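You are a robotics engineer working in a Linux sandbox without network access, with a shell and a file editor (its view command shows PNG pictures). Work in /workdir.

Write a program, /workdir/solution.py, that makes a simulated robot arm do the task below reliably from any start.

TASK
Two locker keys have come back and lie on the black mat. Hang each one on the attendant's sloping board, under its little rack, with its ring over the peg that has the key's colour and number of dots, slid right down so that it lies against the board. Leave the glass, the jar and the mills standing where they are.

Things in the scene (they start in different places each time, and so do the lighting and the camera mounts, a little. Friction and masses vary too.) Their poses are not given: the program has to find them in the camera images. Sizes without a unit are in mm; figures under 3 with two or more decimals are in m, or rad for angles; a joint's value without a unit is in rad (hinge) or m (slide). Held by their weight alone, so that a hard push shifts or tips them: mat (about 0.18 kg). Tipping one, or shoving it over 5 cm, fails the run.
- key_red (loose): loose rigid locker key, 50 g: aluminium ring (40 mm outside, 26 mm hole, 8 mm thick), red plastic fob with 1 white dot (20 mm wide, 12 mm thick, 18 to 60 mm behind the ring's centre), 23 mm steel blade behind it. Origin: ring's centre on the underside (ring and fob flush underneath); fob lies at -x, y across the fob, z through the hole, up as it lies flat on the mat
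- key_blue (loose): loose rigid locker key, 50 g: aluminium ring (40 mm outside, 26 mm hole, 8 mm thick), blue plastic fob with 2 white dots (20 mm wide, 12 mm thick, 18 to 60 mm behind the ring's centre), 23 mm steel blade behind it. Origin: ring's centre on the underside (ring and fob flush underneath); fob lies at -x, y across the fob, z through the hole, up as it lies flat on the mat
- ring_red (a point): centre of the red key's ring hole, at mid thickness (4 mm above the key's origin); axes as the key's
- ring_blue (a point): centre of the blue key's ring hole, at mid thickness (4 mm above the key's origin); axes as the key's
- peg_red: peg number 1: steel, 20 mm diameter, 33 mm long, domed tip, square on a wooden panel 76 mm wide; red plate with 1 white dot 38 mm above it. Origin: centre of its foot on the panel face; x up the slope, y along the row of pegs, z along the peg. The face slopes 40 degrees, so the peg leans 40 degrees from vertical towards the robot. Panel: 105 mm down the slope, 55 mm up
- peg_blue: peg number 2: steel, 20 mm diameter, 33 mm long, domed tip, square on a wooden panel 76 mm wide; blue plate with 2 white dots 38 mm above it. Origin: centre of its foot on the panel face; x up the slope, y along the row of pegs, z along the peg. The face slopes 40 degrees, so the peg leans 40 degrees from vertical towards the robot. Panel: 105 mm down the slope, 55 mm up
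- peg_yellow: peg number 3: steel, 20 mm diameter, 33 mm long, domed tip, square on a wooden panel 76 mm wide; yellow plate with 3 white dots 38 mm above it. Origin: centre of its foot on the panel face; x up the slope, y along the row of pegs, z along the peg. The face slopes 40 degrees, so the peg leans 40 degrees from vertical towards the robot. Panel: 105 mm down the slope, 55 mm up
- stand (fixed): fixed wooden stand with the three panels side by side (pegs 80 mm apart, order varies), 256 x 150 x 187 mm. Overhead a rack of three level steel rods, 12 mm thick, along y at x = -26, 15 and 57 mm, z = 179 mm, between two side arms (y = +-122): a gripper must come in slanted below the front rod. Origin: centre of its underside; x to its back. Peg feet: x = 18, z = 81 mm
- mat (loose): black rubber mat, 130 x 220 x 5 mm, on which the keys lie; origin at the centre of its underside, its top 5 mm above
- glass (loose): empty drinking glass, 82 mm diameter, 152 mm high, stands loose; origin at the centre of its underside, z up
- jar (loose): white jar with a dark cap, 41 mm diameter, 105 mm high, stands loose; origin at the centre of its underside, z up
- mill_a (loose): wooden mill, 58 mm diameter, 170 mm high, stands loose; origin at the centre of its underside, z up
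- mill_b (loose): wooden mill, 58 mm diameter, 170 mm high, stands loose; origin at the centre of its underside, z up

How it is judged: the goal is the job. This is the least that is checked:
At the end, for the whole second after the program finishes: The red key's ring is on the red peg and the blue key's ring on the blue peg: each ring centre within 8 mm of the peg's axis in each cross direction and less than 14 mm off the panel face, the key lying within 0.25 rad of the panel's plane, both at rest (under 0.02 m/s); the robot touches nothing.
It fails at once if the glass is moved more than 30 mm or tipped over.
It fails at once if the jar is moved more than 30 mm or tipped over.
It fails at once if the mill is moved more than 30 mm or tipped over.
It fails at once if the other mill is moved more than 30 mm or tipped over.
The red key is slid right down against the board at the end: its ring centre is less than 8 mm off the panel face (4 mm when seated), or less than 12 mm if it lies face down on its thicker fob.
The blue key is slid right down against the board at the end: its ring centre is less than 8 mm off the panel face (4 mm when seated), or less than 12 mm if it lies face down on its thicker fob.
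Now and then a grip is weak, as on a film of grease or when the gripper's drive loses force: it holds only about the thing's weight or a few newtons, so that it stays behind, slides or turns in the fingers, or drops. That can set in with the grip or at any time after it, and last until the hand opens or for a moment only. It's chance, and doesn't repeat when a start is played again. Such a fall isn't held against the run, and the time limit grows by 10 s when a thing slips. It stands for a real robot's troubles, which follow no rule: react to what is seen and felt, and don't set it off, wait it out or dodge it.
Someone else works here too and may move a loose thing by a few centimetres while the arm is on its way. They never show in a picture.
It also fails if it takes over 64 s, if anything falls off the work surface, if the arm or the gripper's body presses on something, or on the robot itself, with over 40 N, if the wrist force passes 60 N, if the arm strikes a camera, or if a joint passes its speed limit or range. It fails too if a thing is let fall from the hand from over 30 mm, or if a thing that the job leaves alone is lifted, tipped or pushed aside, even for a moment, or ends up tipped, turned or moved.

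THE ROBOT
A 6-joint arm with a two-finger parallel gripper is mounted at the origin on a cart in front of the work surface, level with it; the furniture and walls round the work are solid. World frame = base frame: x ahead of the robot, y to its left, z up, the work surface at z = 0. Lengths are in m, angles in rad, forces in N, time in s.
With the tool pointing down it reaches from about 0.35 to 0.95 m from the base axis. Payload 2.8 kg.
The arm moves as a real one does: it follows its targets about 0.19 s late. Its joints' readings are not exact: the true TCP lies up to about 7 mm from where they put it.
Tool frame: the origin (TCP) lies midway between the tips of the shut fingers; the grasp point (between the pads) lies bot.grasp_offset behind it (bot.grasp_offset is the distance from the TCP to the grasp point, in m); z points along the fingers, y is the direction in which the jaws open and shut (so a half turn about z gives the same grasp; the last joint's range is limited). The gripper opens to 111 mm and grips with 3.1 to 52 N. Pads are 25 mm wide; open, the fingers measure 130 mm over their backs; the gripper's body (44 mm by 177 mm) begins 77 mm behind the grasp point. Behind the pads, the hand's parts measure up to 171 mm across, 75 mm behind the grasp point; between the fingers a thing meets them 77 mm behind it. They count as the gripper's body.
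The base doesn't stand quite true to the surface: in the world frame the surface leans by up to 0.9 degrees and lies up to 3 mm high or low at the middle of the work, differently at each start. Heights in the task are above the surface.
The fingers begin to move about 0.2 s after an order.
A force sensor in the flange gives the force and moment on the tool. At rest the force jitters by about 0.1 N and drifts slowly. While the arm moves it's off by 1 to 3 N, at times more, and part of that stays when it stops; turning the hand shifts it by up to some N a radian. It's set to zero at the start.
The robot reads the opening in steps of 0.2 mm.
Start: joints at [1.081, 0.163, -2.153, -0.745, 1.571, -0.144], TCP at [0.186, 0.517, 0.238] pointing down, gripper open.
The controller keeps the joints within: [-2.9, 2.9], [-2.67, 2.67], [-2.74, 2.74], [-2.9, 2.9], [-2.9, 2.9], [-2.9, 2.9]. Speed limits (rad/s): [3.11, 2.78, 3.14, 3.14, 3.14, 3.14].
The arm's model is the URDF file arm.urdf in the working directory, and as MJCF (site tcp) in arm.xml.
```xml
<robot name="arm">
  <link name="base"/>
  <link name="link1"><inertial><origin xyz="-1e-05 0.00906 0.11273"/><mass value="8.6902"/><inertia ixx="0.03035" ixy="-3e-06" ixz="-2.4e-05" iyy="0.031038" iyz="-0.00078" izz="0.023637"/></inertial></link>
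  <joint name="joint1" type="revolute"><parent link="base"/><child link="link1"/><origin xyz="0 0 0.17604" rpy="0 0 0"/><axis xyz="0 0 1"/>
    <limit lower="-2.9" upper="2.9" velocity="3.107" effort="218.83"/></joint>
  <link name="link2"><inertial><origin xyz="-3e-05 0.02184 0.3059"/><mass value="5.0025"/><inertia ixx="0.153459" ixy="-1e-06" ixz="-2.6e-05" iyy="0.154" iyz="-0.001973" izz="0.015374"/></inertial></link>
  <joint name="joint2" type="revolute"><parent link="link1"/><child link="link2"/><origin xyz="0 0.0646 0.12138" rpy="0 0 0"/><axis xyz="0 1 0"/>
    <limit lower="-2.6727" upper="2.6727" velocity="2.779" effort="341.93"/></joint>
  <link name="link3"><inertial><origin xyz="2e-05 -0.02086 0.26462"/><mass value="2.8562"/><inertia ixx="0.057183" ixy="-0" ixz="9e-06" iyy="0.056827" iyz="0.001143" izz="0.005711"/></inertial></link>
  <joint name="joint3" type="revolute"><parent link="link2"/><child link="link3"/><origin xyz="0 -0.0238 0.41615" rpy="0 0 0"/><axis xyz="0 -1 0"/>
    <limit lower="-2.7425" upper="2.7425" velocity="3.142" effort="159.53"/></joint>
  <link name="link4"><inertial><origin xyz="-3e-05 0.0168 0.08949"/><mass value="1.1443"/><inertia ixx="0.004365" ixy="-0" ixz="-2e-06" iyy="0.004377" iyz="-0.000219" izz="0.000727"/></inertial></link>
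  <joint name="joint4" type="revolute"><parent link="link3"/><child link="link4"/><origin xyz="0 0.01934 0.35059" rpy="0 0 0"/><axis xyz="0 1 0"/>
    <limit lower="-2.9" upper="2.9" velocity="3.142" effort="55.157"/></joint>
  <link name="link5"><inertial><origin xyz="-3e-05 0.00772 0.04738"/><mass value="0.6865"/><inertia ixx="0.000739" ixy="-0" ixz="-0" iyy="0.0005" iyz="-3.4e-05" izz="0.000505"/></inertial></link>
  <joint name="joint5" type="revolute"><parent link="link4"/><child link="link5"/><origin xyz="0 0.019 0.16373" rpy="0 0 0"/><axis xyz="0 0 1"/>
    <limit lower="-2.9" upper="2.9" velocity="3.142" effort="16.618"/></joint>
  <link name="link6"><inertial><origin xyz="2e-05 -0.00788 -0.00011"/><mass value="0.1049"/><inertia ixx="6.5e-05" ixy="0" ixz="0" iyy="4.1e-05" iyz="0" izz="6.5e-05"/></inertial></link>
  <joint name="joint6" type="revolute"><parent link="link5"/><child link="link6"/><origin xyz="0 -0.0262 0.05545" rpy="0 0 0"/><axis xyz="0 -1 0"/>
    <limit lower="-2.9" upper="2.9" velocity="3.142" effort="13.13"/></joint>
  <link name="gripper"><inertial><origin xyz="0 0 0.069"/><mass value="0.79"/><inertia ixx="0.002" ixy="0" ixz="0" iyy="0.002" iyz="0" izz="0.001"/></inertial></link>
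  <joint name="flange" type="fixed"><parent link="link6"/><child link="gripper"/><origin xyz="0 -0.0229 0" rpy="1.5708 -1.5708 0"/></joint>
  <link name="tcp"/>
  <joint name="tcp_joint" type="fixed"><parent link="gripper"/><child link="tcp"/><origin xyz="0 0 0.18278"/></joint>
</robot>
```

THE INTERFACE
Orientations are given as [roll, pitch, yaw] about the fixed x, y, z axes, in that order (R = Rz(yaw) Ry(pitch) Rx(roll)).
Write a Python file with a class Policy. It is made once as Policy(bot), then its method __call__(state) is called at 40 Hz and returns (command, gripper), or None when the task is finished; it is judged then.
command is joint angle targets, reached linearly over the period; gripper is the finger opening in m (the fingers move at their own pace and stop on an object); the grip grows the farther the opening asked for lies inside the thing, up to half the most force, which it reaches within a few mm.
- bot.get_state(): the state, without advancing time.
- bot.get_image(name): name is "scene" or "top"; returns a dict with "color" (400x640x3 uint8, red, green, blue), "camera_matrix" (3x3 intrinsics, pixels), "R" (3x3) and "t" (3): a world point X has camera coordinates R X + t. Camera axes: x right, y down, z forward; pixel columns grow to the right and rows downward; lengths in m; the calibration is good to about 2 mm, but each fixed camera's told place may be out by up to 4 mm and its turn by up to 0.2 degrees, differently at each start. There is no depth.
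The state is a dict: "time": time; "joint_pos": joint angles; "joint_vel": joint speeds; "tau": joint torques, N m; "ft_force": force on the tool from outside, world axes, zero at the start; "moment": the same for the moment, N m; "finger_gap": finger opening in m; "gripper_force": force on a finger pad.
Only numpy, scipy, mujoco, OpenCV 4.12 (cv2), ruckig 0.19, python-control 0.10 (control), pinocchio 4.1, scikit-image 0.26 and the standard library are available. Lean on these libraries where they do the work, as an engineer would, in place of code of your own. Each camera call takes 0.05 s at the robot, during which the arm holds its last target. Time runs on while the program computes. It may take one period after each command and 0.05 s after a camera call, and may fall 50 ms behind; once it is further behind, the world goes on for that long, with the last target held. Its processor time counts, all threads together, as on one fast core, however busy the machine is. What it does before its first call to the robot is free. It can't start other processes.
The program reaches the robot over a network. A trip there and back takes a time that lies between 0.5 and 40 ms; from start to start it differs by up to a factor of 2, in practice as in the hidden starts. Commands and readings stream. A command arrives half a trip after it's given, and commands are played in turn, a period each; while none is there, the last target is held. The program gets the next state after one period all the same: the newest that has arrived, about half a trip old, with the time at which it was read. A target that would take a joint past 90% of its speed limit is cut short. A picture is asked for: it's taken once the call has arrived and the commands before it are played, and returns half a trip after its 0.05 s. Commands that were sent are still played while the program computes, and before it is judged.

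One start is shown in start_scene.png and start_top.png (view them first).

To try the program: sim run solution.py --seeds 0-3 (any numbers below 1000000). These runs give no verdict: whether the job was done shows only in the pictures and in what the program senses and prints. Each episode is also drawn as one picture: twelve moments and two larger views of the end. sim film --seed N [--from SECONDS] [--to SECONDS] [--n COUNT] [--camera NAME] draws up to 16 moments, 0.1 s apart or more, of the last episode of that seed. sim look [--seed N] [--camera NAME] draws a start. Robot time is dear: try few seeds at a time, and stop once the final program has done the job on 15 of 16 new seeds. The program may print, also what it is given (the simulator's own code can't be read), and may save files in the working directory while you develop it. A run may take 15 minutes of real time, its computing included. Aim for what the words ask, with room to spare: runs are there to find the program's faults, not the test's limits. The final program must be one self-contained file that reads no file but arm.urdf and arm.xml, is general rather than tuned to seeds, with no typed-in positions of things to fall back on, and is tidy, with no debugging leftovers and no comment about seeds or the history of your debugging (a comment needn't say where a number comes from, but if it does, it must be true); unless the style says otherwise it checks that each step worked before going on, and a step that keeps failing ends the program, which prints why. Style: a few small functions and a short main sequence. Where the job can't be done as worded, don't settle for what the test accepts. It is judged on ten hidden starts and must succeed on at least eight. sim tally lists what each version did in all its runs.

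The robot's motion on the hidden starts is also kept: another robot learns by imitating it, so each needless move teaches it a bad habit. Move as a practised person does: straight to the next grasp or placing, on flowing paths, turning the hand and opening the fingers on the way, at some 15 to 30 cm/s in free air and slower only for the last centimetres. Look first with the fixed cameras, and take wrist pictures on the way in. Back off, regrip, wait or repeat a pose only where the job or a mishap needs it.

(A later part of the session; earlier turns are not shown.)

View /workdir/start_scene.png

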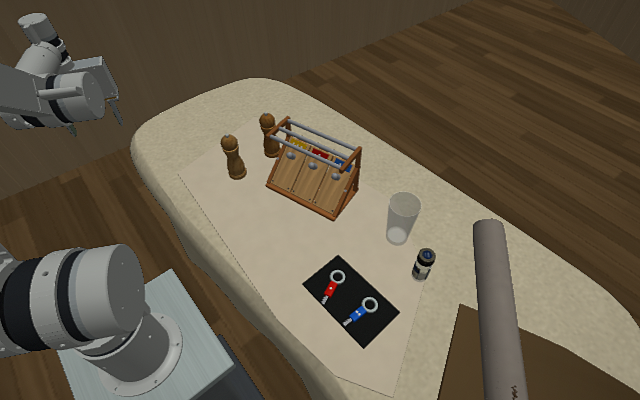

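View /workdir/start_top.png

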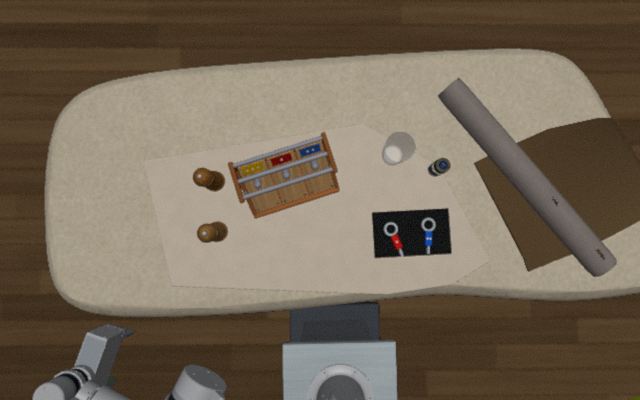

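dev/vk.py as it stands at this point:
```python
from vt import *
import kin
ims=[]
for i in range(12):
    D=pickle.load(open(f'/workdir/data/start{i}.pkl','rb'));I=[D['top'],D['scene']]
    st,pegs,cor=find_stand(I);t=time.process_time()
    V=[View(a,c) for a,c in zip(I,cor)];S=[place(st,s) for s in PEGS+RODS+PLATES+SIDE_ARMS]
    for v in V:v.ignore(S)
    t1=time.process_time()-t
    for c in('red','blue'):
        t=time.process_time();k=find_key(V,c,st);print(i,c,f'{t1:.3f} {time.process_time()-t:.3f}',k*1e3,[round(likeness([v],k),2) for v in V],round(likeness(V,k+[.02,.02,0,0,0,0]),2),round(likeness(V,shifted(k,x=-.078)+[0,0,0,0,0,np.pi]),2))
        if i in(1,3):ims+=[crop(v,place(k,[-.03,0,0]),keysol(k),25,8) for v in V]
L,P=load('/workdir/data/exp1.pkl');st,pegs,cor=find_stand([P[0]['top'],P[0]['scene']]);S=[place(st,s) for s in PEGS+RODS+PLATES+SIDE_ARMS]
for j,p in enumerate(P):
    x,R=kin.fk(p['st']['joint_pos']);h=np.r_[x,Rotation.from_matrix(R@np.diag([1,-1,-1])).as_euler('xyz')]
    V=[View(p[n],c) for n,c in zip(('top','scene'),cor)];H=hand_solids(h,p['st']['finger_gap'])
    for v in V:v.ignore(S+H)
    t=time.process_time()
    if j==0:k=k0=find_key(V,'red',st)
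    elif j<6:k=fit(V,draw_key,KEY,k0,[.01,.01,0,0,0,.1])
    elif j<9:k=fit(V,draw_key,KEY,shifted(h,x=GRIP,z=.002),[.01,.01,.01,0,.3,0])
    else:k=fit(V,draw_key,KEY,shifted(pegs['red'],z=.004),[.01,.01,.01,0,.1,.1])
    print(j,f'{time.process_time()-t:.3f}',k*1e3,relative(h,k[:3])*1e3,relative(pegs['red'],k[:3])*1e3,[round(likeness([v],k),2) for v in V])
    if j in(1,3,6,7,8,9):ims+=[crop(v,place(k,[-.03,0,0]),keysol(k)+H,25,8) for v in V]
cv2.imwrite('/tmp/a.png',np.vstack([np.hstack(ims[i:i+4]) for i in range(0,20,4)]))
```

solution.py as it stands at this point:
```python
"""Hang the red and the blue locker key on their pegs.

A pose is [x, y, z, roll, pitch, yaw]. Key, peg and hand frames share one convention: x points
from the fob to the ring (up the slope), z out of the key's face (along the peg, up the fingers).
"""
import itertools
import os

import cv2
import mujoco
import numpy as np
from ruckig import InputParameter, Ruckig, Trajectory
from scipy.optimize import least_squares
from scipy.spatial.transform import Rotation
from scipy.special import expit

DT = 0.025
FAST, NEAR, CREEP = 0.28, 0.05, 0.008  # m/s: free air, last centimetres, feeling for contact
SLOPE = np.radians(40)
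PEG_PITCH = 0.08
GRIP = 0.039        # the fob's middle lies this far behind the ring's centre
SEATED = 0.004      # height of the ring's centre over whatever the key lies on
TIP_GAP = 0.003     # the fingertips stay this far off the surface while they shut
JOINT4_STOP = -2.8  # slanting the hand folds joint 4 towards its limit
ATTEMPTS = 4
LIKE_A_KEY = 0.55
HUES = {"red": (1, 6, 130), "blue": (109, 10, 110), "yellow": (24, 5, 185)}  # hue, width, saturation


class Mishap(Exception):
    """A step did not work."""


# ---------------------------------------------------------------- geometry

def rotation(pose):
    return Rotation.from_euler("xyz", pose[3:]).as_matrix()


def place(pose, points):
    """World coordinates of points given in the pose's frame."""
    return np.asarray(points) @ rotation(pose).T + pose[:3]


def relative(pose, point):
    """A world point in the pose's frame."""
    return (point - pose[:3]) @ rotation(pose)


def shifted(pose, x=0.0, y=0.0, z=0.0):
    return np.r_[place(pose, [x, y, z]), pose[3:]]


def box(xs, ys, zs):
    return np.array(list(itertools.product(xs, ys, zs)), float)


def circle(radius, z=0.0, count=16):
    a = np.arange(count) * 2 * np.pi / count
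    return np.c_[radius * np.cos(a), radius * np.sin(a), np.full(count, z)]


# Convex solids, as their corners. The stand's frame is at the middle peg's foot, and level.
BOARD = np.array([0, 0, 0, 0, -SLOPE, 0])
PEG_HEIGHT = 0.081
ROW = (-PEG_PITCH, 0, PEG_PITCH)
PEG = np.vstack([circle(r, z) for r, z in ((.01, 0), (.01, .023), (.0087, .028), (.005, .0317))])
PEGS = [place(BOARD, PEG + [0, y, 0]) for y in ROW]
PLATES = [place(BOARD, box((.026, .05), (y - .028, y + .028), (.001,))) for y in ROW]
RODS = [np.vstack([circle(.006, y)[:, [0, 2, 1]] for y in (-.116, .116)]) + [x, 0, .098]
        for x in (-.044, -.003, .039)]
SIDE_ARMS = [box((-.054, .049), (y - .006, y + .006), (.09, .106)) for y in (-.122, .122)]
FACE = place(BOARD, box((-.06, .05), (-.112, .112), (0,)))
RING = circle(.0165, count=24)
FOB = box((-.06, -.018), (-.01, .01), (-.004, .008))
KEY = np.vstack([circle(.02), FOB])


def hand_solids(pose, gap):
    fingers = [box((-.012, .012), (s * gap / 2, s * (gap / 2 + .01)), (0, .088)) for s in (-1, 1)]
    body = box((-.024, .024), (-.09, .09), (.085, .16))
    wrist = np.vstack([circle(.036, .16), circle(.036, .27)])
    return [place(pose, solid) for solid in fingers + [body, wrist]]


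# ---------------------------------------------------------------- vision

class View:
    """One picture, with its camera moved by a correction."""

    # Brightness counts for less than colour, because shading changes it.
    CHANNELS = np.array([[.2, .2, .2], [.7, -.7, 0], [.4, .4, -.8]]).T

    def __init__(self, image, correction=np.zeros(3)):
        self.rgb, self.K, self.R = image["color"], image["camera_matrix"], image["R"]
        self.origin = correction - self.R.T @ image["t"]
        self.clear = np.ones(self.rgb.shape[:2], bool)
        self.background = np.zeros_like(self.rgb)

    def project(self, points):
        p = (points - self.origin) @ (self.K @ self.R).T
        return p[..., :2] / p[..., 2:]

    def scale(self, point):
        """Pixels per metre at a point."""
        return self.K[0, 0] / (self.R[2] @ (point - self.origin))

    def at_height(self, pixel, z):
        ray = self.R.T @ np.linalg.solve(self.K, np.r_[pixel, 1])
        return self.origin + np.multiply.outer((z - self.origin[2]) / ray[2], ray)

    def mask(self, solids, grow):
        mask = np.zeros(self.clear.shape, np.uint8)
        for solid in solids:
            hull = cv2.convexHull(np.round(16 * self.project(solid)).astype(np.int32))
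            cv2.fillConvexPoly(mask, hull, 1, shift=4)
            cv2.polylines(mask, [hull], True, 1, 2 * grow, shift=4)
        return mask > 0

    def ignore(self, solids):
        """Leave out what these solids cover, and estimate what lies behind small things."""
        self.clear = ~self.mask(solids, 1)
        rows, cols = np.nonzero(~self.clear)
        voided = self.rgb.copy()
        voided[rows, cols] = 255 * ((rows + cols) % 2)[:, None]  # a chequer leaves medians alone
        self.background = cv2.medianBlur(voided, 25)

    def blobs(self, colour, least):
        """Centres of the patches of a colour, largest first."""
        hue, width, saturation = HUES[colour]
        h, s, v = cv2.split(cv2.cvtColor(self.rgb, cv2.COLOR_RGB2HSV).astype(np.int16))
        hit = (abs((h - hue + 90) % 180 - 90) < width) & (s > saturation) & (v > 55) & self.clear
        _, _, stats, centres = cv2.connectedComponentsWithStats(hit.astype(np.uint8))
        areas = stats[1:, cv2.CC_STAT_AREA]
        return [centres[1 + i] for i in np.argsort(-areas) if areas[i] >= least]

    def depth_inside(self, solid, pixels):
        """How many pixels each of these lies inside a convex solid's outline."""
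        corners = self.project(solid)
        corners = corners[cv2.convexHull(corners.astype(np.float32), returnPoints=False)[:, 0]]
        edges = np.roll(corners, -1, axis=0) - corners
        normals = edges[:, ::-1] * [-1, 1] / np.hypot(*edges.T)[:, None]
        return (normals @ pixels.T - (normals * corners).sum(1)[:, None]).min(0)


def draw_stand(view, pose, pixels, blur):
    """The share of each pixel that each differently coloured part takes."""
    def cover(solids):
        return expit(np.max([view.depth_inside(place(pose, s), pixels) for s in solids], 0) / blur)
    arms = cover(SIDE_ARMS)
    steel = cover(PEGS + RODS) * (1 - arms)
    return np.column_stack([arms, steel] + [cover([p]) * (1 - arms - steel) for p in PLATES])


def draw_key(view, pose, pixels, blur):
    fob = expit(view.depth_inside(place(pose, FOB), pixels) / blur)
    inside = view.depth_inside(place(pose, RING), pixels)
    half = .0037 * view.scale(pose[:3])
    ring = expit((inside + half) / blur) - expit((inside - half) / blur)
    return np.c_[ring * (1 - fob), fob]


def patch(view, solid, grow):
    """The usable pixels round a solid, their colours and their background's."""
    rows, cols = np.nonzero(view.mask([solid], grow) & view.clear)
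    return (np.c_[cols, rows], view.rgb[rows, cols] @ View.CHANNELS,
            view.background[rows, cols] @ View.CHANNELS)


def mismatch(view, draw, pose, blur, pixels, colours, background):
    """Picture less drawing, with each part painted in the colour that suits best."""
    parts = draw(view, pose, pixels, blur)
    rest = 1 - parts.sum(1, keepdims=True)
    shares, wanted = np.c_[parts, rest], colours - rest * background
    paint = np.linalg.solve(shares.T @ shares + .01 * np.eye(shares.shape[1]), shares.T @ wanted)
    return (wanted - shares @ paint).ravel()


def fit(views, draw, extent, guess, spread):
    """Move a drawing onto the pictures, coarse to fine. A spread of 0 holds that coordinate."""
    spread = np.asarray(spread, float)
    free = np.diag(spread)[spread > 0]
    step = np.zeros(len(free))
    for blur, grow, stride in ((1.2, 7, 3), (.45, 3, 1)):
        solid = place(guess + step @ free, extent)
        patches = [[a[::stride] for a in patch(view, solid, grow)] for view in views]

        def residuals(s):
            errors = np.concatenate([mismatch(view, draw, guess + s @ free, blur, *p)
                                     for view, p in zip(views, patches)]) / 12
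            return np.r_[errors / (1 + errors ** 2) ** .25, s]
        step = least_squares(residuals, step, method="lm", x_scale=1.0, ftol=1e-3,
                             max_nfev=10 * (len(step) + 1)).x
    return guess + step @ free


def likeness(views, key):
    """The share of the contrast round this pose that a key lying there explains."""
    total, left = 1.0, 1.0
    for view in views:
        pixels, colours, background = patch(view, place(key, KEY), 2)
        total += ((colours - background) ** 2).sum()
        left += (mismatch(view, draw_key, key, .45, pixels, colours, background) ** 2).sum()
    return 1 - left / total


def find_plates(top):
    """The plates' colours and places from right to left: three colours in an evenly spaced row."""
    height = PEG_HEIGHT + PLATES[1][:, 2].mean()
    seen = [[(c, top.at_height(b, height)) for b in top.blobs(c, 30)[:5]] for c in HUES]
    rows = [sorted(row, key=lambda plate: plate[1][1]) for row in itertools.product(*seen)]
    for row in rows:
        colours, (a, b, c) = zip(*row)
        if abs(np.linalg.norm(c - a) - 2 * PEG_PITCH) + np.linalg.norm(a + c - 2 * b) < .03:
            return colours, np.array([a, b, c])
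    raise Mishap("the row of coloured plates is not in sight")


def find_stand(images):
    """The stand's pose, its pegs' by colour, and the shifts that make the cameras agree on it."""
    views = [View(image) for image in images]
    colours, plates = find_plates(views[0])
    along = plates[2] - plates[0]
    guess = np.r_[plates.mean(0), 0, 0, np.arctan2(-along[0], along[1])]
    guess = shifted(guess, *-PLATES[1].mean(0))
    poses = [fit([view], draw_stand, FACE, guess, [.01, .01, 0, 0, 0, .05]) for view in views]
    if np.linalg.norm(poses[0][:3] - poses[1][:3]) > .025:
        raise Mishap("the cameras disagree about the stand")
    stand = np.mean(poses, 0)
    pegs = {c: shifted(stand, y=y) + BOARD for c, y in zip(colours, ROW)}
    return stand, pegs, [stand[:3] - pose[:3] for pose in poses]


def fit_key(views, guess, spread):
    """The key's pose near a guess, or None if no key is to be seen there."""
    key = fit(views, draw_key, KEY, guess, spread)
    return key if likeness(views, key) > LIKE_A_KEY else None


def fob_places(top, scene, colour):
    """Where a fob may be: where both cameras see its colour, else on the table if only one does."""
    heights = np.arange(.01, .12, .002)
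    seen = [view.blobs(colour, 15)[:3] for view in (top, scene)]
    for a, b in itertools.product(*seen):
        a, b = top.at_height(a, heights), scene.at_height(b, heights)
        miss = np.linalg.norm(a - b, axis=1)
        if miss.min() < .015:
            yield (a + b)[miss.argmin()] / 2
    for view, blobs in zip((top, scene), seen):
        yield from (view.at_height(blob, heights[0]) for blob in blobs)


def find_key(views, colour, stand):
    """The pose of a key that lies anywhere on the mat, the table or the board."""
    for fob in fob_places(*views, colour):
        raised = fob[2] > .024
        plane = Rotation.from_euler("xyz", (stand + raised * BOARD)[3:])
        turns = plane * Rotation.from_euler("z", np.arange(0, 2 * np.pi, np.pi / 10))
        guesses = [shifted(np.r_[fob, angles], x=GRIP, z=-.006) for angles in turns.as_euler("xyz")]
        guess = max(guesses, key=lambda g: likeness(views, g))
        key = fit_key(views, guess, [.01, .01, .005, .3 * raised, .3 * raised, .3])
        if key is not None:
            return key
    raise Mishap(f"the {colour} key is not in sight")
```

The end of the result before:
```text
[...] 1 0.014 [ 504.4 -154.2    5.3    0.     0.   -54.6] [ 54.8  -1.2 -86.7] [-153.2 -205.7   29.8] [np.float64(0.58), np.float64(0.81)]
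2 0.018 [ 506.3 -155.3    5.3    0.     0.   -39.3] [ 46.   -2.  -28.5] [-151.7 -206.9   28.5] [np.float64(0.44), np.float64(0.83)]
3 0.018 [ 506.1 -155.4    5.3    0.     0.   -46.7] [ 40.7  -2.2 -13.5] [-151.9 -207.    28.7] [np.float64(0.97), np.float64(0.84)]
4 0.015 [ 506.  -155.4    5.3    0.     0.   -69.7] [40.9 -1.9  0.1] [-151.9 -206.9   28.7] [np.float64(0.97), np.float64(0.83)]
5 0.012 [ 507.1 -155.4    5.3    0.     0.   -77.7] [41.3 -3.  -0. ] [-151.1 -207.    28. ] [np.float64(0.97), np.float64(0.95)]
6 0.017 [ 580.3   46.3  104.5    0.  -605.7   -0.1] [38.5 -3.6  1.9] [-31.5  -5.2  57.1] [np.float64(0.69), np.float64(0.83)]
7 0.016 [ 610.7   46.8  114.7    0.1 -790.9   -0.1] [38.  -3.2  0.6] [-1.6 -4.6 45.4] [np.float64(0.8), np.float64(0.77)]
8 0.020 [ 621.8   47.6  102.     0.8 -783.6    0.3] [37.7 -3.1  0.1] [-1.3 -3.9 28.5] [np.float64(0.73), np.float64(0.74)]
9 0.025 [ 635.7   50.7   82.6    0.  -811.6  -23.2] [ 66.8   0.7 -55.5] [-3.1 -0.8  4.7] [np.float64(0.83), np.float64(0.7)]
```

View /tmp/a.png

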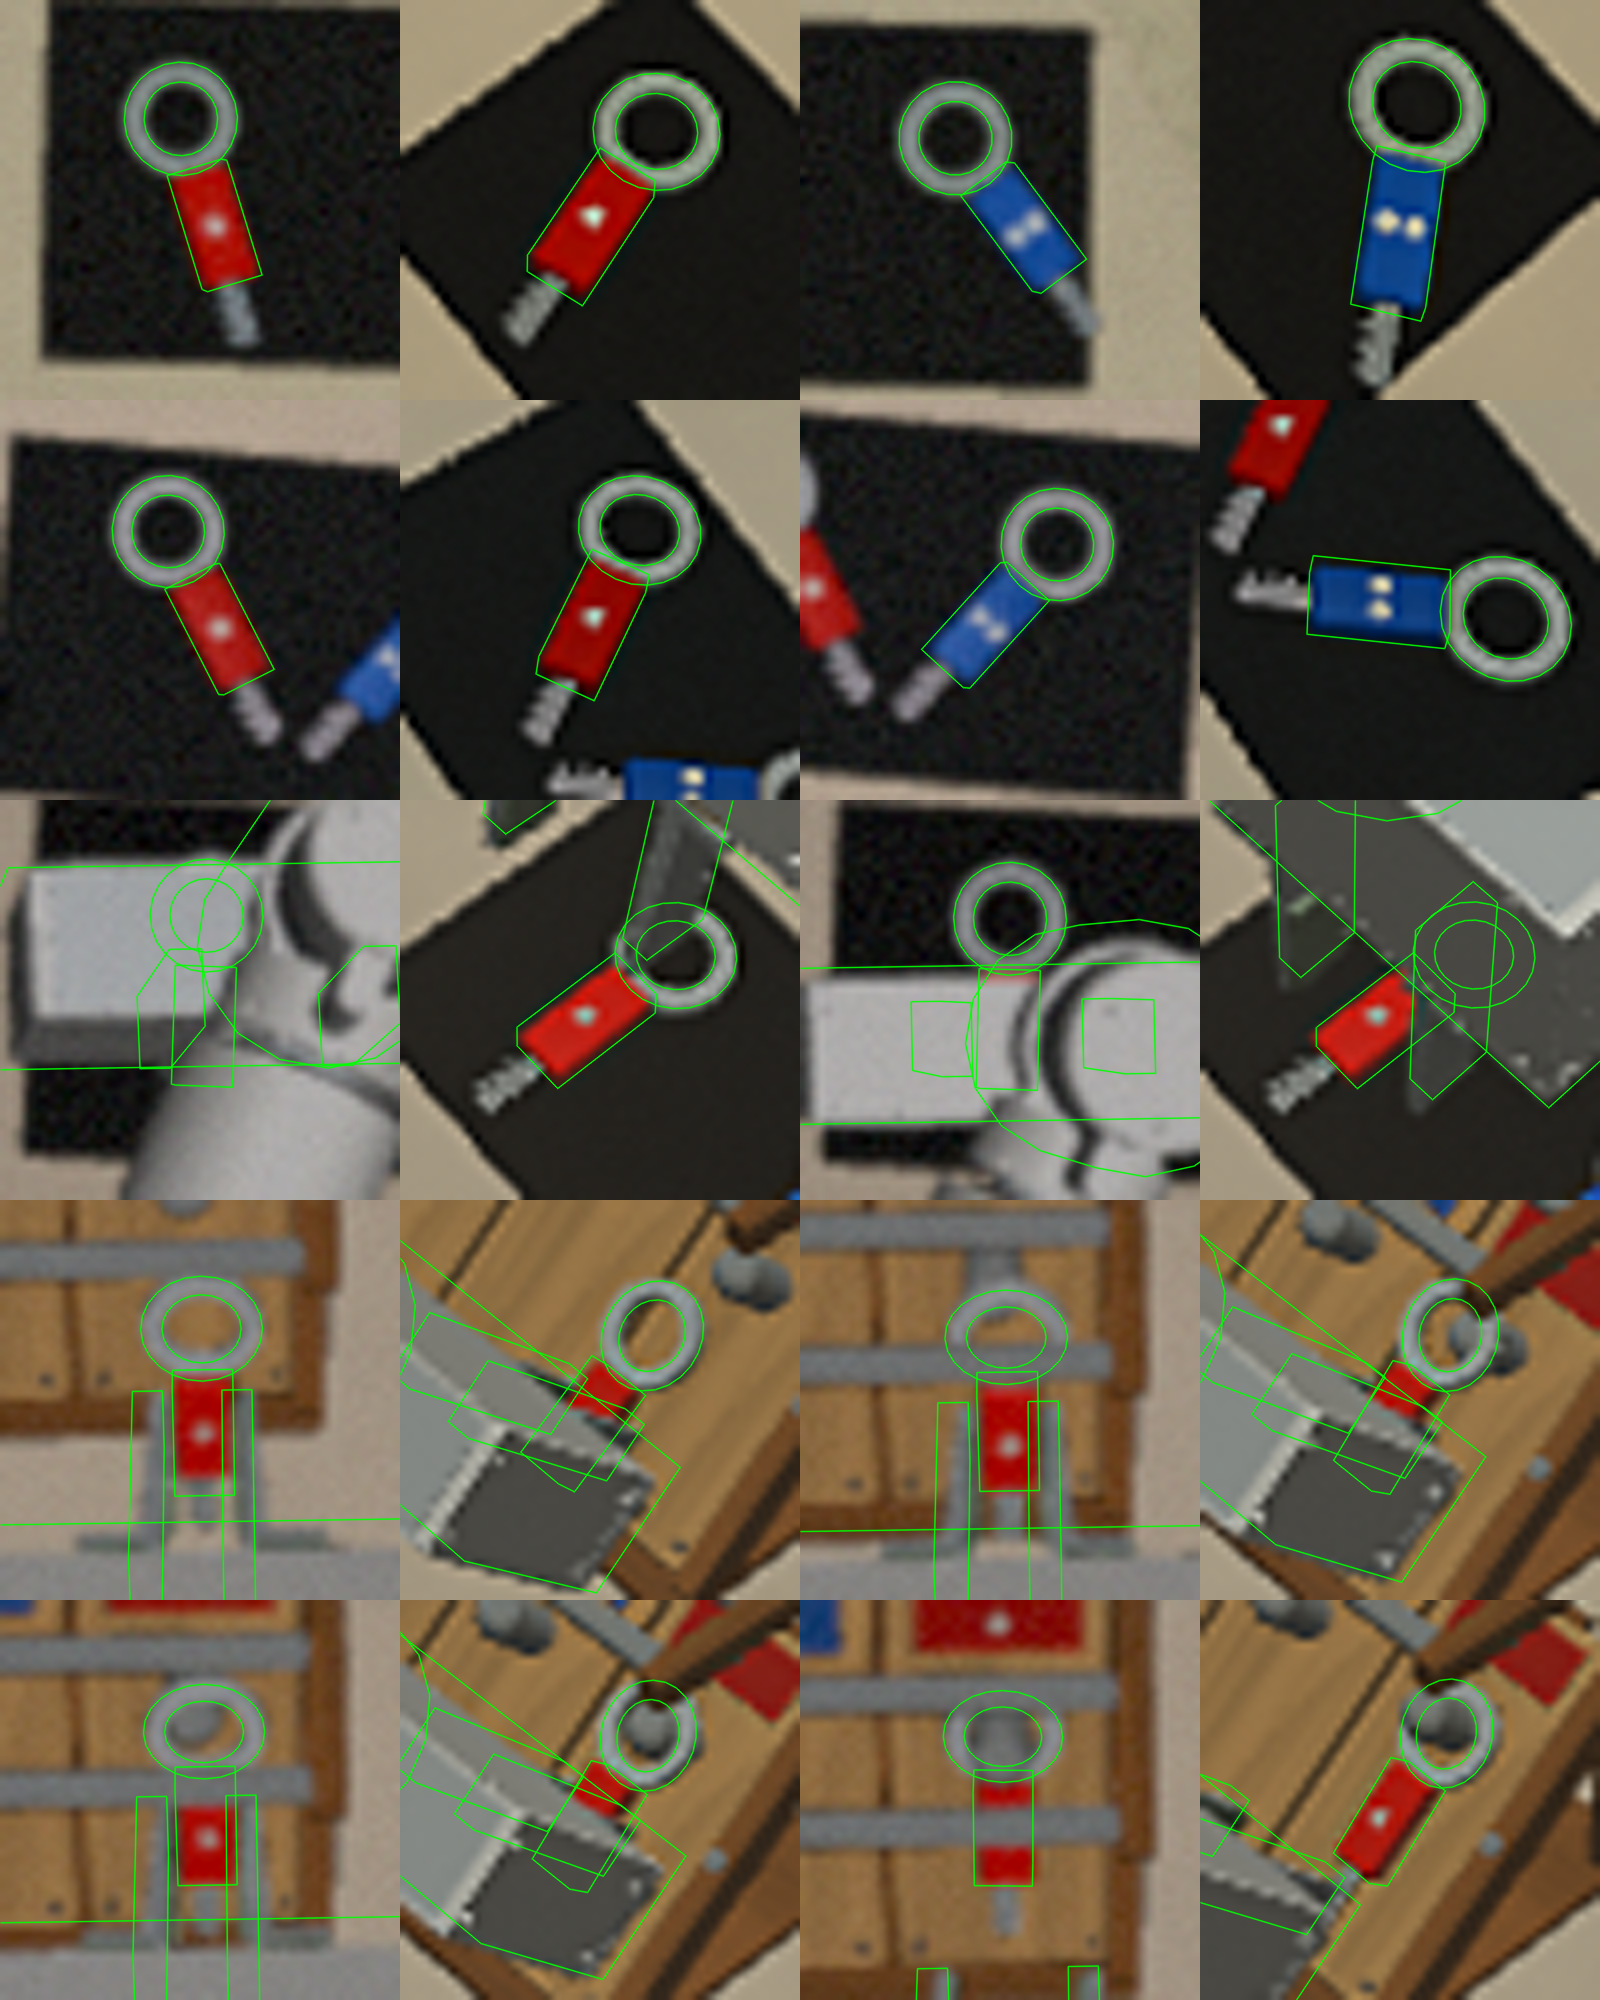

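```bash
cd /workdir; python - <<'E'
s=open('/workdir/solution.py').read()
s=s.replace('''KEY = np.vstack([circle(.02), FOB])
''','''BLADE = box((-.083, -.06), (-.004, .004), (.001, .003))
KEY = np.vstack([circle(.02), FOB, BLADE])
''')
s=s.replace('''    ring = expit((inside + half) / blur) - expit((inside - half) / blur)
    return np.c_[ring * (1 - fob), fob]''','''    ring = expit((inside + half) / blur) - expit((inside - half) / blur)
    blade = expit(view.depth_inside(place(pose, BLADE), pixels) / blur)
    return np.c_[(ring + blade) * (1 - fob), fob]''')
a=s.index('    def blobs');b=s.index('    def depth_inside')
s=s[:a]+'''    def coloured(self, colour):
        hue, width, saturation = HUES[colour]
        h, s, v = self.hsv
        return (abs((h - hue + 90) % 180 - 90) < width) & (s > saturation) & (v > 55) & self.clear

    def blobs(self, colour, least):
        """Centres of the patches of a colour, largest first."""
        _, _, stats, centres = cv2.connectedComponentsWithStats(self.coloured(colour).view(np.uint8))
        areas = stats[1:, cv2.CC_STAT_AREA]
        return [centres[1 + i] for i in np.argsort(-areas) if areas[i] >= least]

'''+s[b:]
s=s.replace('''        self.clear = np.ones(''','''        self.hsv = cv2.split(cv2.cvtColor(self.rgb, cv2.COLOR_RGB2HSV).astype(np.int16))
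        self.clear = np.ones(''')
a=s.index('def likeness');b=s.index('def find_plates')
s=s[:a]+'''def ring_likeness(views, key):
    """The share of the contrast round the ring's place that a key in this pose explains."""
    total, left = 1e4, 1e4
    for view in views:
        pixels, colours, background = patch(view, place(key, circle(.02)), 2)
        if len(pixels) > 20:
            total += (colours - background).var(0).sum() * len(pixels)
            left += (mismatch(view, draw_key, key, .45, pixels, colours, background) ** 2).sum()
    return 1 - left / total


def fob_likeness(views, key, colour):
    """The share of the fob's place that has the key's colour."""
    hits = [view.coloured(colour)[view.mask([place(key, FOB)], 0) & view.clear] for view in views]
    return np.concatenate(hits + [np.zeros(5)]).mean()


'''+s[b:]
a=s.index('def fit_key');b=s.index('def fob_places')
s=s[:a]+'''def fit_key(views, colour, guess, spread):
    """The key's pose near a guess, or None if it is not to be seen there."""
    key = fit(views, draw_key, KEY, guess, spread)
    return key if ring_likeness(views, key) > .4 and fob_likeness(views, key, colour) > .25 else None


'''+s[b:]
s=s.replace("key=lambda g: likeness(views, g)","key=lambda g: ring_likeness(views, g)").replace("fit_key(views, guess, [","fit_key(views, colour, guess, [").replace("LIKE_A_KEY = 0.55\n","")
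s=s.replace('''            cv2.polylines(mask, [hull], True, 1, 2 * grow, shift=4)''','''            cv2.polylines(mask, [hull], True, 1, max(1, 2 * grow), shift=4)''')
s=s.replace("import itertools\nimport os\n","import itertools\nimport os\nfrom collections import deque\n")
s+='''

def find_held_key(views, colour, hand):
    """The pose of the key in the fingers, where it may have swung round; None if not seen."""
    for swing in (0, .6, 1.2, 1.8, 2.3, -.6):
        turned = Rotation.from_euler("xyz", hand[3:]) * Rotation.from_euler("y", swing)
        guess = shifted(np.r_[hand[:3], hand[3], hand[4] + swing, hand[5]], x=GRIP)
        key = fit_key(views, colour, guess, [.01, .01, .01, 0, .3, 0])
        if key is not None:
            return key
    return None


# ---------------------------------------------------------------- motion

class Arm:
    """Moves the hand by straight strokes, which may overlap and so round their corners."""

    FLIP = np.diag([1.0, -1.0, -1.0])  # between the tool frame and the hand frame
    ACCELERATION, JERK = 0.8, 6.0

    def __init__(self):
        folder = os.path.dirname(os.path.abspath(__file__))
        self.model = mujoco.MjModel.from_xml_path(os.path.join(folder, "arm.xml"))
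        self.data = mujoco.MjData(self.model)
        self.strokes = []
        self.forces = deque(maxlen=6)
        self.clock = 0.0
        self.state = self.joints = self.goal = self.opening = None
        self.carrying = False

    def sense(self, state):
        self.state = state
        self.forces.append(state["ft_force"])
        if self.joints is None:
            self.joints, self.opening = state["joint_pos"].copy(), state["finger_gap"]
            self.goal = self.hand()

    def forward(self, joints):
        self.data.qpos[:] = joints
        mujoco.mj_kinematics(self.model, self.data)
        mujoco.mj_comPos(self.model, self.data)
        return self.data.site_xpos[0].copy(), self.data.site_xmat[0].reshape(3, 3) @ self.FLIP

    def inverse(self, pose):
        joints, wanted, jacobian = self.joints.copy(), rotation(pose), np.zeros((6, 6))
        for _ in range(4):
            position, actual = self.forward(joints)
            mujoco.mj_jacSite(self.model, self.data, jacobian[:3], jacobian[3:], 0)
            error = np.r_[pose[:3] - position, Rotation.from_matrix(wanted @ actual.T).as_rotvec()]
            joints += np.linalg.solve(jacobian.T @ jacobian + 1e-5 * np.eye(6), jacobian.T @ error)
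        return joints

    def hand(self):
        """The hand's pose by the joint readings."""
        position, actual = self.forward(self.state["joint_pos"])
        return np.r_[position, Rotation.from_matrix(actual).as_euler("xyz")]

    def aim(self):
        """The pose commanded now: the goal, less what the strokes have yet to do."""
        return self.goal - sum(rest(self.clock) for rest, _ in self.strokes)

    def command(self):
        self.clock += DT
        self.strokes = [(rest, end) for rest, end in self.strokes if end > self.clock]
        pose = self.aim()
        joints = self.inverse(pose)
        if joints[3] < JOINT4_STOP:
            pose[4] += (JOINT4_STOP - joints[3]) / 2
            joints = self.inverse(pose)
        self.joints = np.clip(joints, *(self.model.jnt_range.T * .985))
        return self.joints, self.opening

    def has_key(self):
        return .017 < self.state["finger_gap"] < .023

    def halt(self, pose):
        self.goal, self.strokes = pose, []

    def tick(self):
        yield
        if self.carrying and self.state["finger_gap"] < .01:
            self.carrying = False
            self.halt(self.aim())
            raise Mishap("the key slipped out of the fingers")

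    def wait(self, seconds, until=lambda: False):
        for _ in range(round(seconds / DT)):
            if until():
                return
            yield from self.tick()

    def settle(self):
        yield from self.wait(.6, lambda: abs(self.state["joint_vel"]).max() < .03)

    def move(self, goal, speed, blend=0.0, feel=None):
        """Start a stroke, and return when only the share `blend` of its braking is left.

        With `feel`, stop at that force along the fingers, and return the pose of the contact.
        """
        step, start = goal - self.goal, self.clock
        length = max(np.linalg.norm(step[:3]), .25 * np.linalg.norm(step[3:]), 1e-5)
        limits, path = InputParameter(1), Trajectory(1)
        limits.current_position, limits.target_position = [1.0], [0.0]
        limits.max_velocity = [speed / length]
        limits.max_acceleration, limits.max_jerk = [self.ACCELERATION / length], [self.JERK / length]
        Ruckig(1).calculate(limits, path)
        self.goal = goal
        self.strokes.append((lambda t: step * path.at_time(t - start)[0][0], start + path.duration))
        braking = min(path.duration / 2, path.duration - length / speed)
        rest = np.mean(self.forces, 0)
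        while self.clock < start + path.duration - blend * braking:
            yield from self.tick()
            if feel and (self.state["ft_force"] - rest) @ rotation(goal)[:, 2] > feel:
                contact = self.hand()
                contact[3:] = self.aim()[3:]
                self.halt(shifted(contact, z=TIP_GAP))
                return contact
        return None


# ---------------------------------------------------------------- the job

class Policy:
    def __init__(self, bot):
        self.bot, self.arm = bot, Arm()
        self.stand = self.pegs = self.corrections = None
        self.keys = {}    # where each key was last seen lying
        self.spots = {}   # the hand's pose where each key was first picked up
        self.floor = None  # the mat's height by the joint readings, once felt
        self.steps = self.main()

    def __call__(self, state):
        self.arm.sense(state)
        try:
            next(self.steps)
        except StopIteration:
            return None
        except Mishap as reason:
            print("Stopped:", reason)
            return None
        return self.arm.command()

    def pictures(self):
        images = [self.bot.get_image(name) for name in ("top", "scene")]
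        self.arm.sense(self.bot.get_state())
        return images

    def look(self, images=None):
        """Both views, without what the hand and the stand's fittings cover."""
        views = [View(*pair) for pair in zip(images or self.pictures(), self.corrections)]
        solids = [place(self.stand, solid) for solid in PEGS + PLATES + RODS + SIDE_ARMS]
        solids += hand_solids(self.arm.hand(), self.arm.state["finger_gap"])
        for view in views:
            view.ignore(solids)
        return views

    def travel(self, goal, blend):
        """Swing across, clear of the robot's own base and of the rack."""
        via = (self.arm.goal + goal) / 2
        via[2] = max(self.arm.goal[2], goal[2])
        via[:2] *= max(1, .42 / np.linalg.norm(via[:2]))
        via[:3] -= max(0, relative(self.stand, via[:3])[0] + .14) * rotation(self.stand)[:, 0]
        yield from self.arm.move(via, FAST, blend=1)
        yield from self.arm.move(goal, FAST, blend)

    def grasp_for(self, colour):
        """The hand's pose with the fingertips level with the key's underside, and its opening."""
        key = self.keys[colour]
        grasp = shifted(key, x=-GRIP, z=-SEATED)
        joint1 = np.arctan2(grasp[1], grasp[0]) - .17
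        grasp[5] = joint1 + np.clip((grasp[5] - joint1 + np.pi) % (2 * np.pi) - np.pi, -2.8, 2.8)
        others = [relative(grasp, place(k, KEY)) for c, k in self.keys.items() if c != colour]
        room = min((abs(y) for points in others for x, y, _ in points if abs(x) < .025), default=1)
        return grasp, np.clip(2 * (room - .013), .034, .044)

    def reach(self, colour):
        """Bring the open fingers over the fob, following the key if it has been moved."""
        arm = self.arm
        grasp, arm.opening = self.grasp_for(colour)
        yield from self.travel(shifted(grasp, z=.07), blend=1)
        for _ in range(ATTEMPTS):
            yield from arm.move(shifted(grasp, z=.028), FAST)
            views, was = self.look(), self.keys[colour]
            key = fit_key(views, colour, was, [.01, .01, 0, 0, 0, .1])
            if key is not None and abs(key - was)[:2].max() < .004 and abs(key - was)[5] < .12:
                return grasp
            print(f"The {colour} key has been moved.")
            self.keys[colour] = find_key(views, colour, self.stand) if key is None else key
            grasp, arm.opening = self.grasp_for(colour)
        raise Mishap(f"the {colour} key keeps moving")

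    def pick(self, colour):
        """Lower the fingertips to just off the surface, feeling for it if need be, and grip."""
        arm = self.arm
        grasp = yield from self.reach(colour)
        if self.floor is None:
            slow, last = .012, -.014
        else:
            grasp[2], slow, last = self.floor, .007, TIP_GAP
        yield from arm.move(shifted(grasp, z=slow), NEAR, blend=.7)
        contact = yield from arm.move(shifted(grasp, z=last), CREEP, feel=3)
        yield from arm.wait(.1)
        arm.opening = .008
        yield from arm.wait(.9, lambda: arm.state["finger_gap"] < .023 and arm.state["gripper_force"] > 15)
        if not arm.has_key():
            raise Mishap(f"the fingers missed the {colour} key's fob")
        self.floor = self.floor if contact is None else contact[2]
        self.spots.setdefault(colour, arm.goal)
        arm.carrying = True
        yield from arm.move(shifted(arm.goal, z=.06), FAST, blend=1)

    def thread(self, colour):
        """See how the ring sits in the hand, slide it down the peg, and see that it is there."""
        arm, peg = self.arm, self.pegs[colour]
        yield from arm.settle()
        views, hand = self.look(), arm.hand()
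        key = find_held_key(views, colour, hand)
        self.swing = 1.2 if key is None else key[4] - hand[4]
        if abs(self.swing) > .35:
            raise Mishap(f"the {colour} key has turned in the fingers")
        seat = shifted(peg, *([0, 0, SEATED] - relative(hand, key[:3])))
        yield from arm.move(shifted(seat, z=.044), FAST / 2, blend=.6)
        contact = yield from arm.move(shifted(seat, z=.006), NEAR, blend=.7, feel=5)
        if contact is None:
            contact = yield from arm.move(seat, CREEP, feel=3)
        key = find_held_key(self.look(), colour, arm.hand())
        return key is not None and on_peg(key, peg, .014)

    def hang(self, colour):
        arm = self.arm
        door = shifted(self.pegs[colour], x=-GRIP - .035, z=.058)
        yield from self.travel(door, blend=0)
        for _ in range(2):
            threaded = yield from self.thread(colour)
            if threaded:
                break
            print(f"The {colour} ring did not go down its peg.")
            height = relative(self.pegs[colour], arm.goal[:3])[2]
            yield from arm.move(shifted(arm.goal, z=.05 - height), FAST / 2, blend=.5)
            yield from arm.move(door, FAST / 2)
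        else:
            raise Mishap(f"the {colour} ring keeps missing its peg")
        yield from self.let_go()
        yield from arm.move(door, FAST, blend=1)

    def let_go(self):
        arm = self.arm
        arm.carrying, arm.opening = False, .04
        yield from arm.wait(.8, lambda: arm.state["finger_gap"] > .024)
        yield from arm.move(shifted(arm.goal, z=.035), FAST, blend=1)

    def lay_down(self, colour):
        """Take a key back to its spot; as its low end lands, let it swing flat in a light grip."""
        arm, spot = self.arm, self.spots[colour]
        lever = .059 if self.swing > 0 else -.044
        arc = [shifted(spot, x=lever * (1 - np.cos(a)), z=lever * np.sin(a) + .003)
               for a in np.linspace(min(self.swing, 1.5), 0, 4)]
        yield from self.travel(shifted(spot, z=.075), blend=1)
        yield from arm.move(shifted(arc[0], z=.006), FAST / 2)
        arm.opening = .019
        for pose in arc[1:]:
            yield from arm.move(pose, NEAR, blend=1)
        yield from arm.settle()

    def recover(self, colour):
        """Empty the hand and find the key again, stepping aside if the hand hides it."""
        arm, self.floor = self.arm, None
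        if arm.carrying:
            try:
                yield from self.lay_down(colour)
            except Mishap as reason:
                print(f"On the way back {reason}.")
        yield from self.let_go()
        yield from arm.wait(.5)
        try:
            self.keys[colour] = find_key(self.look(), colour, self.stand)
        except Mishap:
            aside = np.r_[.42, 0, .22, 0, 0, 0]
            yield from self.travel(aside, blend=0)
            yield from arm.settle()
            self.keys[colour] = find_key(self.look(), colour, self.stand)

    def deliver(self, colour):
        for _ in range(ATTEMPTS):
            try:
                yield from self.pick(colour)
                yield from self.hang(colour)
                return
            except Mishap as reason:
                print(f"Trying again: {reason}.")
                yield from self.recover(colour)
        raise Mishap(f"the {colour} key could not be hung in {ATTEMPTS} attempts")

    def hangs(self, views, colour):
        peg = self.pegs[colour]
        key = fit_key(views, colour, shifted(peg, x=-.003, z=SEATED), [.01, .01, .01, 0, .1, .2])
        return key is not None and on_peg(key, peg, .011)

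    def main(self):
        images = self.pictures()
        self.stand, self.pegs, self.corrections = find_stand(images)
        views, todo = self.look(images), ["red", "blue"]
        for _ in range(3):
            self.keys = {colour: find_key(views, colour, self.stand) for colour in todo}
            for colour in sorted(todo, key=lambda c: -self.keys[c][1]):
                yield from self.deliver(colour)
                del self.keys[colour]
            yield from self.arm.wait(.5)
            views, self.floor = self.look(), None
            todo = [colour for colour in ("red", "blue") if not self.hangs(views, colour)]
            if not todo:
                print("Both keys hang on their pegs.")
                return
            print("Not hanging properly:", *todo)
        raise Mishap("a key will not stay on its peg")
'''
s=s.replace('''        turned = Rotation.from_euler("xyz", hand[3:]) * Rotation.from_euler("y", swing)
        guess = shifted(np.r_[hand[:3], hand[3], hand[4] + swing, hand[5]], x=GRIP)
''','''        guess = shifted(hand + [0, 0, 0, 0, swing, 0], x=GRIP)
''')
s=s.replace('''# ---------------------------------------------------------------- motion
''','''def on_peg(key, peg, height):
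    x, y, z = relative(peg, key[:3])
    return np.hypot(x, y) < .007 and z < height


# ---------------------------------------------------------------- motion
''')
open('/workdir/solution.py','w').write(s)
v=open('dev/vk.py').read()
v=v.replace("[round(likeness([v],k),2) for v in V],round(likeness(V,k+[.02,.02,0,0,0,0]),2),round(likeness(V,shifted(k,x=-.078)+[0,0,0,0,0,np.pi]),2)","LK(V,k,c),LK(V,k+[.02,.02,0,0,0,0],c),LK(V,shifted(k,x=-.078)+[0,0,0,0,0,np.pi],c)").replace("[round(likeness([v],k),2) for v in V]","LK(V,k,'red')").replace("ims=[]","ims=[]\nLK=lambda V,k,c:f'({ring_likeness(V,k):.2f} {fob_likeness(V,k,c):.2f})'")
open('dev/vk.py','w').write(v)
E
cd dev;OMP_NUM_THREADS=1 python vk.py
cat > logged.py <<'E'
"""Development wrapper: runs solution.Policy and records states, pictures and fits."""
import sys,pickle,os,time;sys.path.insert(0,'/workdir')
import numpy as np, solution as S
np.set_printoptions(precision=1,suppress=True,linewidth=170)
class Policy(S.Policy):
    def __init__(s,bot):
        super().__init__(bot);s.f=None;s.n=0
        fk=S.fit_key
        def fit_key(V,c,g,sp):
            k=S.fit(V,S.draw_key,S.KEY,g,sp);a,b=S.ring_likeness(V,k),S.fob_likeness(V,k,c);ok=a>.4 and b>.25
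            print(f"{s.arm.state['time']:.1f} #{s.n-1} {c} {a:.2f} {b:.2f}",k*1e3,'hand',S.relative(s.arm.hand(),k[:3])*1e3,*(('peg',S.relative(s.pegs[c],k[:3])*1e3) if k[2]>.04 else ()))
            pickle.dump(dict(fit=k,n=s.n-1,ok=ok),s.f);s.f.flush()
            return k if ok else None
        S.fit_key=fit_key
    def pictures(s):
        I=super().pictures()
        if s.f is None:
            name=f"/workdir/data/run{int(-(I[1]['R'].T@I[1]['t'])[0]*1e6)}.pkl";print(name);s.f=open(name,'wb')
        pickle.dump(dict(top=I[0],scene=I[1],st=s.arm.state,hand=s.arm.hand()),s.f);s.n+=1
        return I
    def __call__(s,st):
        o=super().__call__(st)
        pickle.dump(dict(st,x=s.arm.aim(),q=s.arm.joints,g=s.arm.opening),s.f);s.f.flush()
        return o
E
cd ..; sim run dev/logged.py --seeds 7,11
```

```text
0 red 0.029 0.170 [  410.9  -295.5     6.2     0.      0.  -3070.2] (0.47 0.72) (0.08 0.10) (0.82 0.72)
0 blue 0.029 0.073 [ 492.1 -184.6    6.4    0.     0.   161.8] (0.88 0.63) (0.21 0.11) (0.32 0.63)
1 red 0.029 0.074 [ 479.7 -180.1   11.9    0.     0.   267.4] (0.88 0.75) (0.46 0.16) (0.46 0.75)
1 blue 0.029 0.079 [ 476.1 -301.2   11.6    0.     0.   616. ] (0.88 0.69) (0.21 0.26) (0.18 0.69)
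2 red 0.029 0.079 [ 504.2 -173.6    8.8    0.     0.  -286.5] (0.88 0.72) (0.40 0.01) (0.46 0.72)
2 blue 0.029 0.079 [ 511.  -290.3    8.2    0.     0.  -583.2] (0.81 0.66) (0.06 0.00) (0.50 0.66)
3 red 0.029 0.071 [ 516.1 -172.8   11.     0.     0.   445.8] (0.82 0.73) (0.23 0.20) (0.50 0.73)
3 blue 0.029 0.080 [ 495.8 -278.1   11.4    0.     0.  -760.6] (0.90 0.65) (0.21 0.00) (0.39 0.65)
4 red 0.028 0.083 [ 520.1 -188.     9.8    0.     0.    28.1] (0.83 0.73) (0.24 0.07) (0.65 0.73)
4 blue 0.028 0.076 [ 513.7 -301.3    9.8    0.     0.  -175.6] (0.86 0.69) (0.24 0.01) (0.44 0.69)
5 red 0.028 0.074 [ 502.  -277.9    3.4    0.     0.   260.5] (0.84 0.76) (0.12 0.16) (0.57 0.76)
5 blue 0.028 0.075 [  421.6  -196.6     4.5     0.      0.  -2580.8] (0.68 0.74) (0.09 0.22) (0.65 0.74)
6 red 0.028 0.071 [ 470.1 -156.4    8.3    0.     0.   389.1] (0.86 0.76) (0.13 0.18) (0.45 0.76)
6 blue 0.028 0.074 [ 484.1 -268.1    6.8    0.     0.  -484.7] (0.88 0.65) (0.20 0.00) (0.58 0.65)
7 red 0.029 0.068 [ 505.2 -154.9    5.5    0.     0.   -41. ] (0.81 0.78) (0.30 0.08) (0.62 0.78)
7 blue 0.029 0.074 [ 495.3 -250.9    3.8    0.     0.   -49.9] (0.80 0.72) (0.21 0.07) (0.52 0.72)
8 red 0.033 0.092 [ 484.3 -172.7   13.2    0.     0.  -599.9] (0.89 0.72) (0.10 0.00) (0.42 0.72)
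8 blue 0.033 0.093 [ 494.3 -282.1   13.1    0.     0.   240.4] (0.89 0.66) (0.14 0.11) (0.26 0.66)
9 red 0.030 0.080 [ 511.9 -293.6   13.9    0.     0.   486.9] (0.82 0.75) (0.07 0.22) (0.54 0.75)
9 blue 0.030 0.074 [ 513.6 -178.9   12.9    0.     0.   546. ] (0.86 0.73) (0.33 0.23) (0.56 0.73)
10 red 0.030 0.084 [ 474.7 -254.7    6.5    0.     0.  -180.3] (0.90 0.71) (0.11 0.02) (0.36 0.71)
10 blue 0.030 0.069 [ 467.3 -138.7    8.2    0.     0.   319.2] (0.89 0.64) (0.38 0.14) (0.34 0.64)
11 red 0.028 0.079 [ 506.9 -174.7   12.6    0.     0.    66.1] (0.88 0.68) (0.38 0.10) (0.36 0.68)
11 blue 0.028 0.073 [ 430.8 -234.9   12.2    0.     0.  2503. ] (0.57 0.66) (0.03 0.00) (0.59 0.66)
0 0.072 [ 505.2 -154.9    5.5    0.     0.   -41. ] [-523.7 -528.  -233. ] [-152.4 -206.5   29.4] (0.81 0.78)
1 0.019 [ 504.1 -154.3    5.5    0.     0.   -43.2] [ 54.5  -1.3 -86.6] [-153.3 -205.9   30.1] (0.75 0.64)
2 0.021 [ 506.1 -156.9    5.5    0.     0.   -75.3] [ 45.8  -3.6 -28.3] [-151.7 -208.5   28.8] (0.51 0.69)
3 0.018 [ 506.1 -155.4    5.5    0.     0.   -50.7] [ 40.6  -2.2 -13.3] [-151.8 -207.    28.8] (0.89 0.76)
4 0.018 [ 506.  -155.4    5.5    0.     0.   -59. ] [40.9 -1.9  0.3] [-151.8 -206.9   28.9] (0.89 0.78)
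5 0.018 [ 507.  -155.3    5.5    0.     0.   -35.2] [41.2 -2.9  0.2] [-151.1 -206.9   28.2] (0.90 0.69)
6 0.028 [ 580.5   46.5  104.1    0.  -644.5   -0.1] [38.4 -3.4  1.4] [-31.6  -5.   56.6] (0.74 0.56)
7 0.021 [ 611.    47.2  114.2    0.1 -768.8   -0.1] [38.  -2.8 -0. ] [-1.7 -4.2 44.8] (0.76 0.69)
8 0.030 [ 622.    47.8  101.7    0.8 -763.7    0.3] [37.7 -2.9 -0.2] [-1.4 -3.7 28.1] (0.71 0.69)
9 0.032 [ 635.9   50.7   82.4    0.  -790.3  -13.6] [ 66.9   0.7 -55.8] [-3.1 -0.7  4.4] (0.76 0.64)
seed 7: ran (23.17 s, 0.6 s of it while the program computed)
  peaks (forces smoothed over 0.04 s; joint_speed as a share of its limit): {'wrist_N': 41.24, 'joint_speed': 0.54}
  printed:
    /workdir/data/run119202.pkl
    0.1 #0 red 0.81 0.77 [ 505.2 -155.     5.6    0.     0.   -42.7] hand [-523.7 -528.  -233. ]
    0.1 #0 blue 0.80 0.71 [ 495.3 -250.9    3.8    0.     0.   -48.6] hand [-617.3 -551.1 -234.9]
    4.0 #1 red 0.89 0.76 [ 506.1 -155.5    5.6    0.     0.   -47.8] hand [ 42.6  -1.9 -26.7]
    8.5 #2 red 0.75 0.54 [ 576.3   47.8  102.5    0.2 -625.7   -2.5] hand [37.5 -2.8 -0.3] peg [-35.9  -3.7  58.1]
    10.8 #3 red 0.69 0.43 [ 637.4   51.7   84.3    0.  -810.1   -1.2] hand [36.8 -2.5  0.2] peg [-0.7  0.3  4.9]
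    13.7 #4 blue 0.91 0.78 [ 496.3 -251.5    3.8    0.     0.   -57.3] hand [ 43.5  -4.6 -20.9]
    17.9 #5 blue 0.77 0.55 [ 578.5  126.9  101.8   -0.1 -691.    -2.4] hand [38.8 -3.6 -1.9] peg [-34.7  -4.6  56.3]
    20.1 #6 blue 0.72 0.46 [ 638.5  131.9   87.1   -0.4 -784.2   -0.7] hand [40.6 -3.2 -1. ] peg [1.9 0.4 6.4]
    21.8 #7 red 0.74 0.60 [ 637.1   51.7   81.8    0.  -745.3    2.2] hand [ 69.7 -79.4 -55.4] peg [-2.6  0.3  3.2]
    21.8 #7 blue 0.71 0.55 [ 638.2  131.    84.     0.  -721.7  -25.9] hand [ 71.9  -0.2 -54.4] peg [-0.4 -0.4  4.3]
    Both keys hang on their pegs.
seed 11: stopped at 20.51 s: the arm or the gripper's body pressed on something with over 40 N (gripper body/arm wrist3 on stand_c3) (20.51 s, 0.41 s of it while the program computed)
  peaks (forces smoothed over 0.04 s; joint_speed as a share of its limit): {'wrist_N': 47.26, 'joint_speed': 0.75}
  printed:
    /workdir/data/run120427.pkl
    0.1 #0 red 0.89 0.69 [ 506.9 -174.7   12.5    0.     0.    65.2] hand [-541.8 -536.2 -226.1]
    0.1 #0 blue 0.57 0.66 [ 430.9 -234.9   12.2    0.     0.  2503.1] hand [-624.1 -485.1 -226.6]
    4.0 #1 red 0.85 0.70 [ 507.9 -174.9   12.5    0.     0.    74.7] hand [ 41.8  -1.6 -27.2]
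    9.4 #2 red 0.76 0.54 [ 530.8   17.   108.4    0.  -570.   -91.3] hand [43.4 -5.   6.9] peg [-29.9  -6.   60.8]
    11.7 #3 red 0.74 0.63 [ 589.5   17.9   84.8    0.  -769.8  -90.2] hand [43.1 -4.9  7.7] peg [-0.3  0.2  5.2]
    16.5 #4 blue 0.49 0.79 [ 432.5 -235.6   12.2    0.     0.  2458.7] hand [ 32.8  -9.2 -25.7]
seed 7 drawn, picture: /workdir/pics/film_16_7.png
seed 11 drawn, picture: /workdir/pics/film_16_11.png
2 run
```

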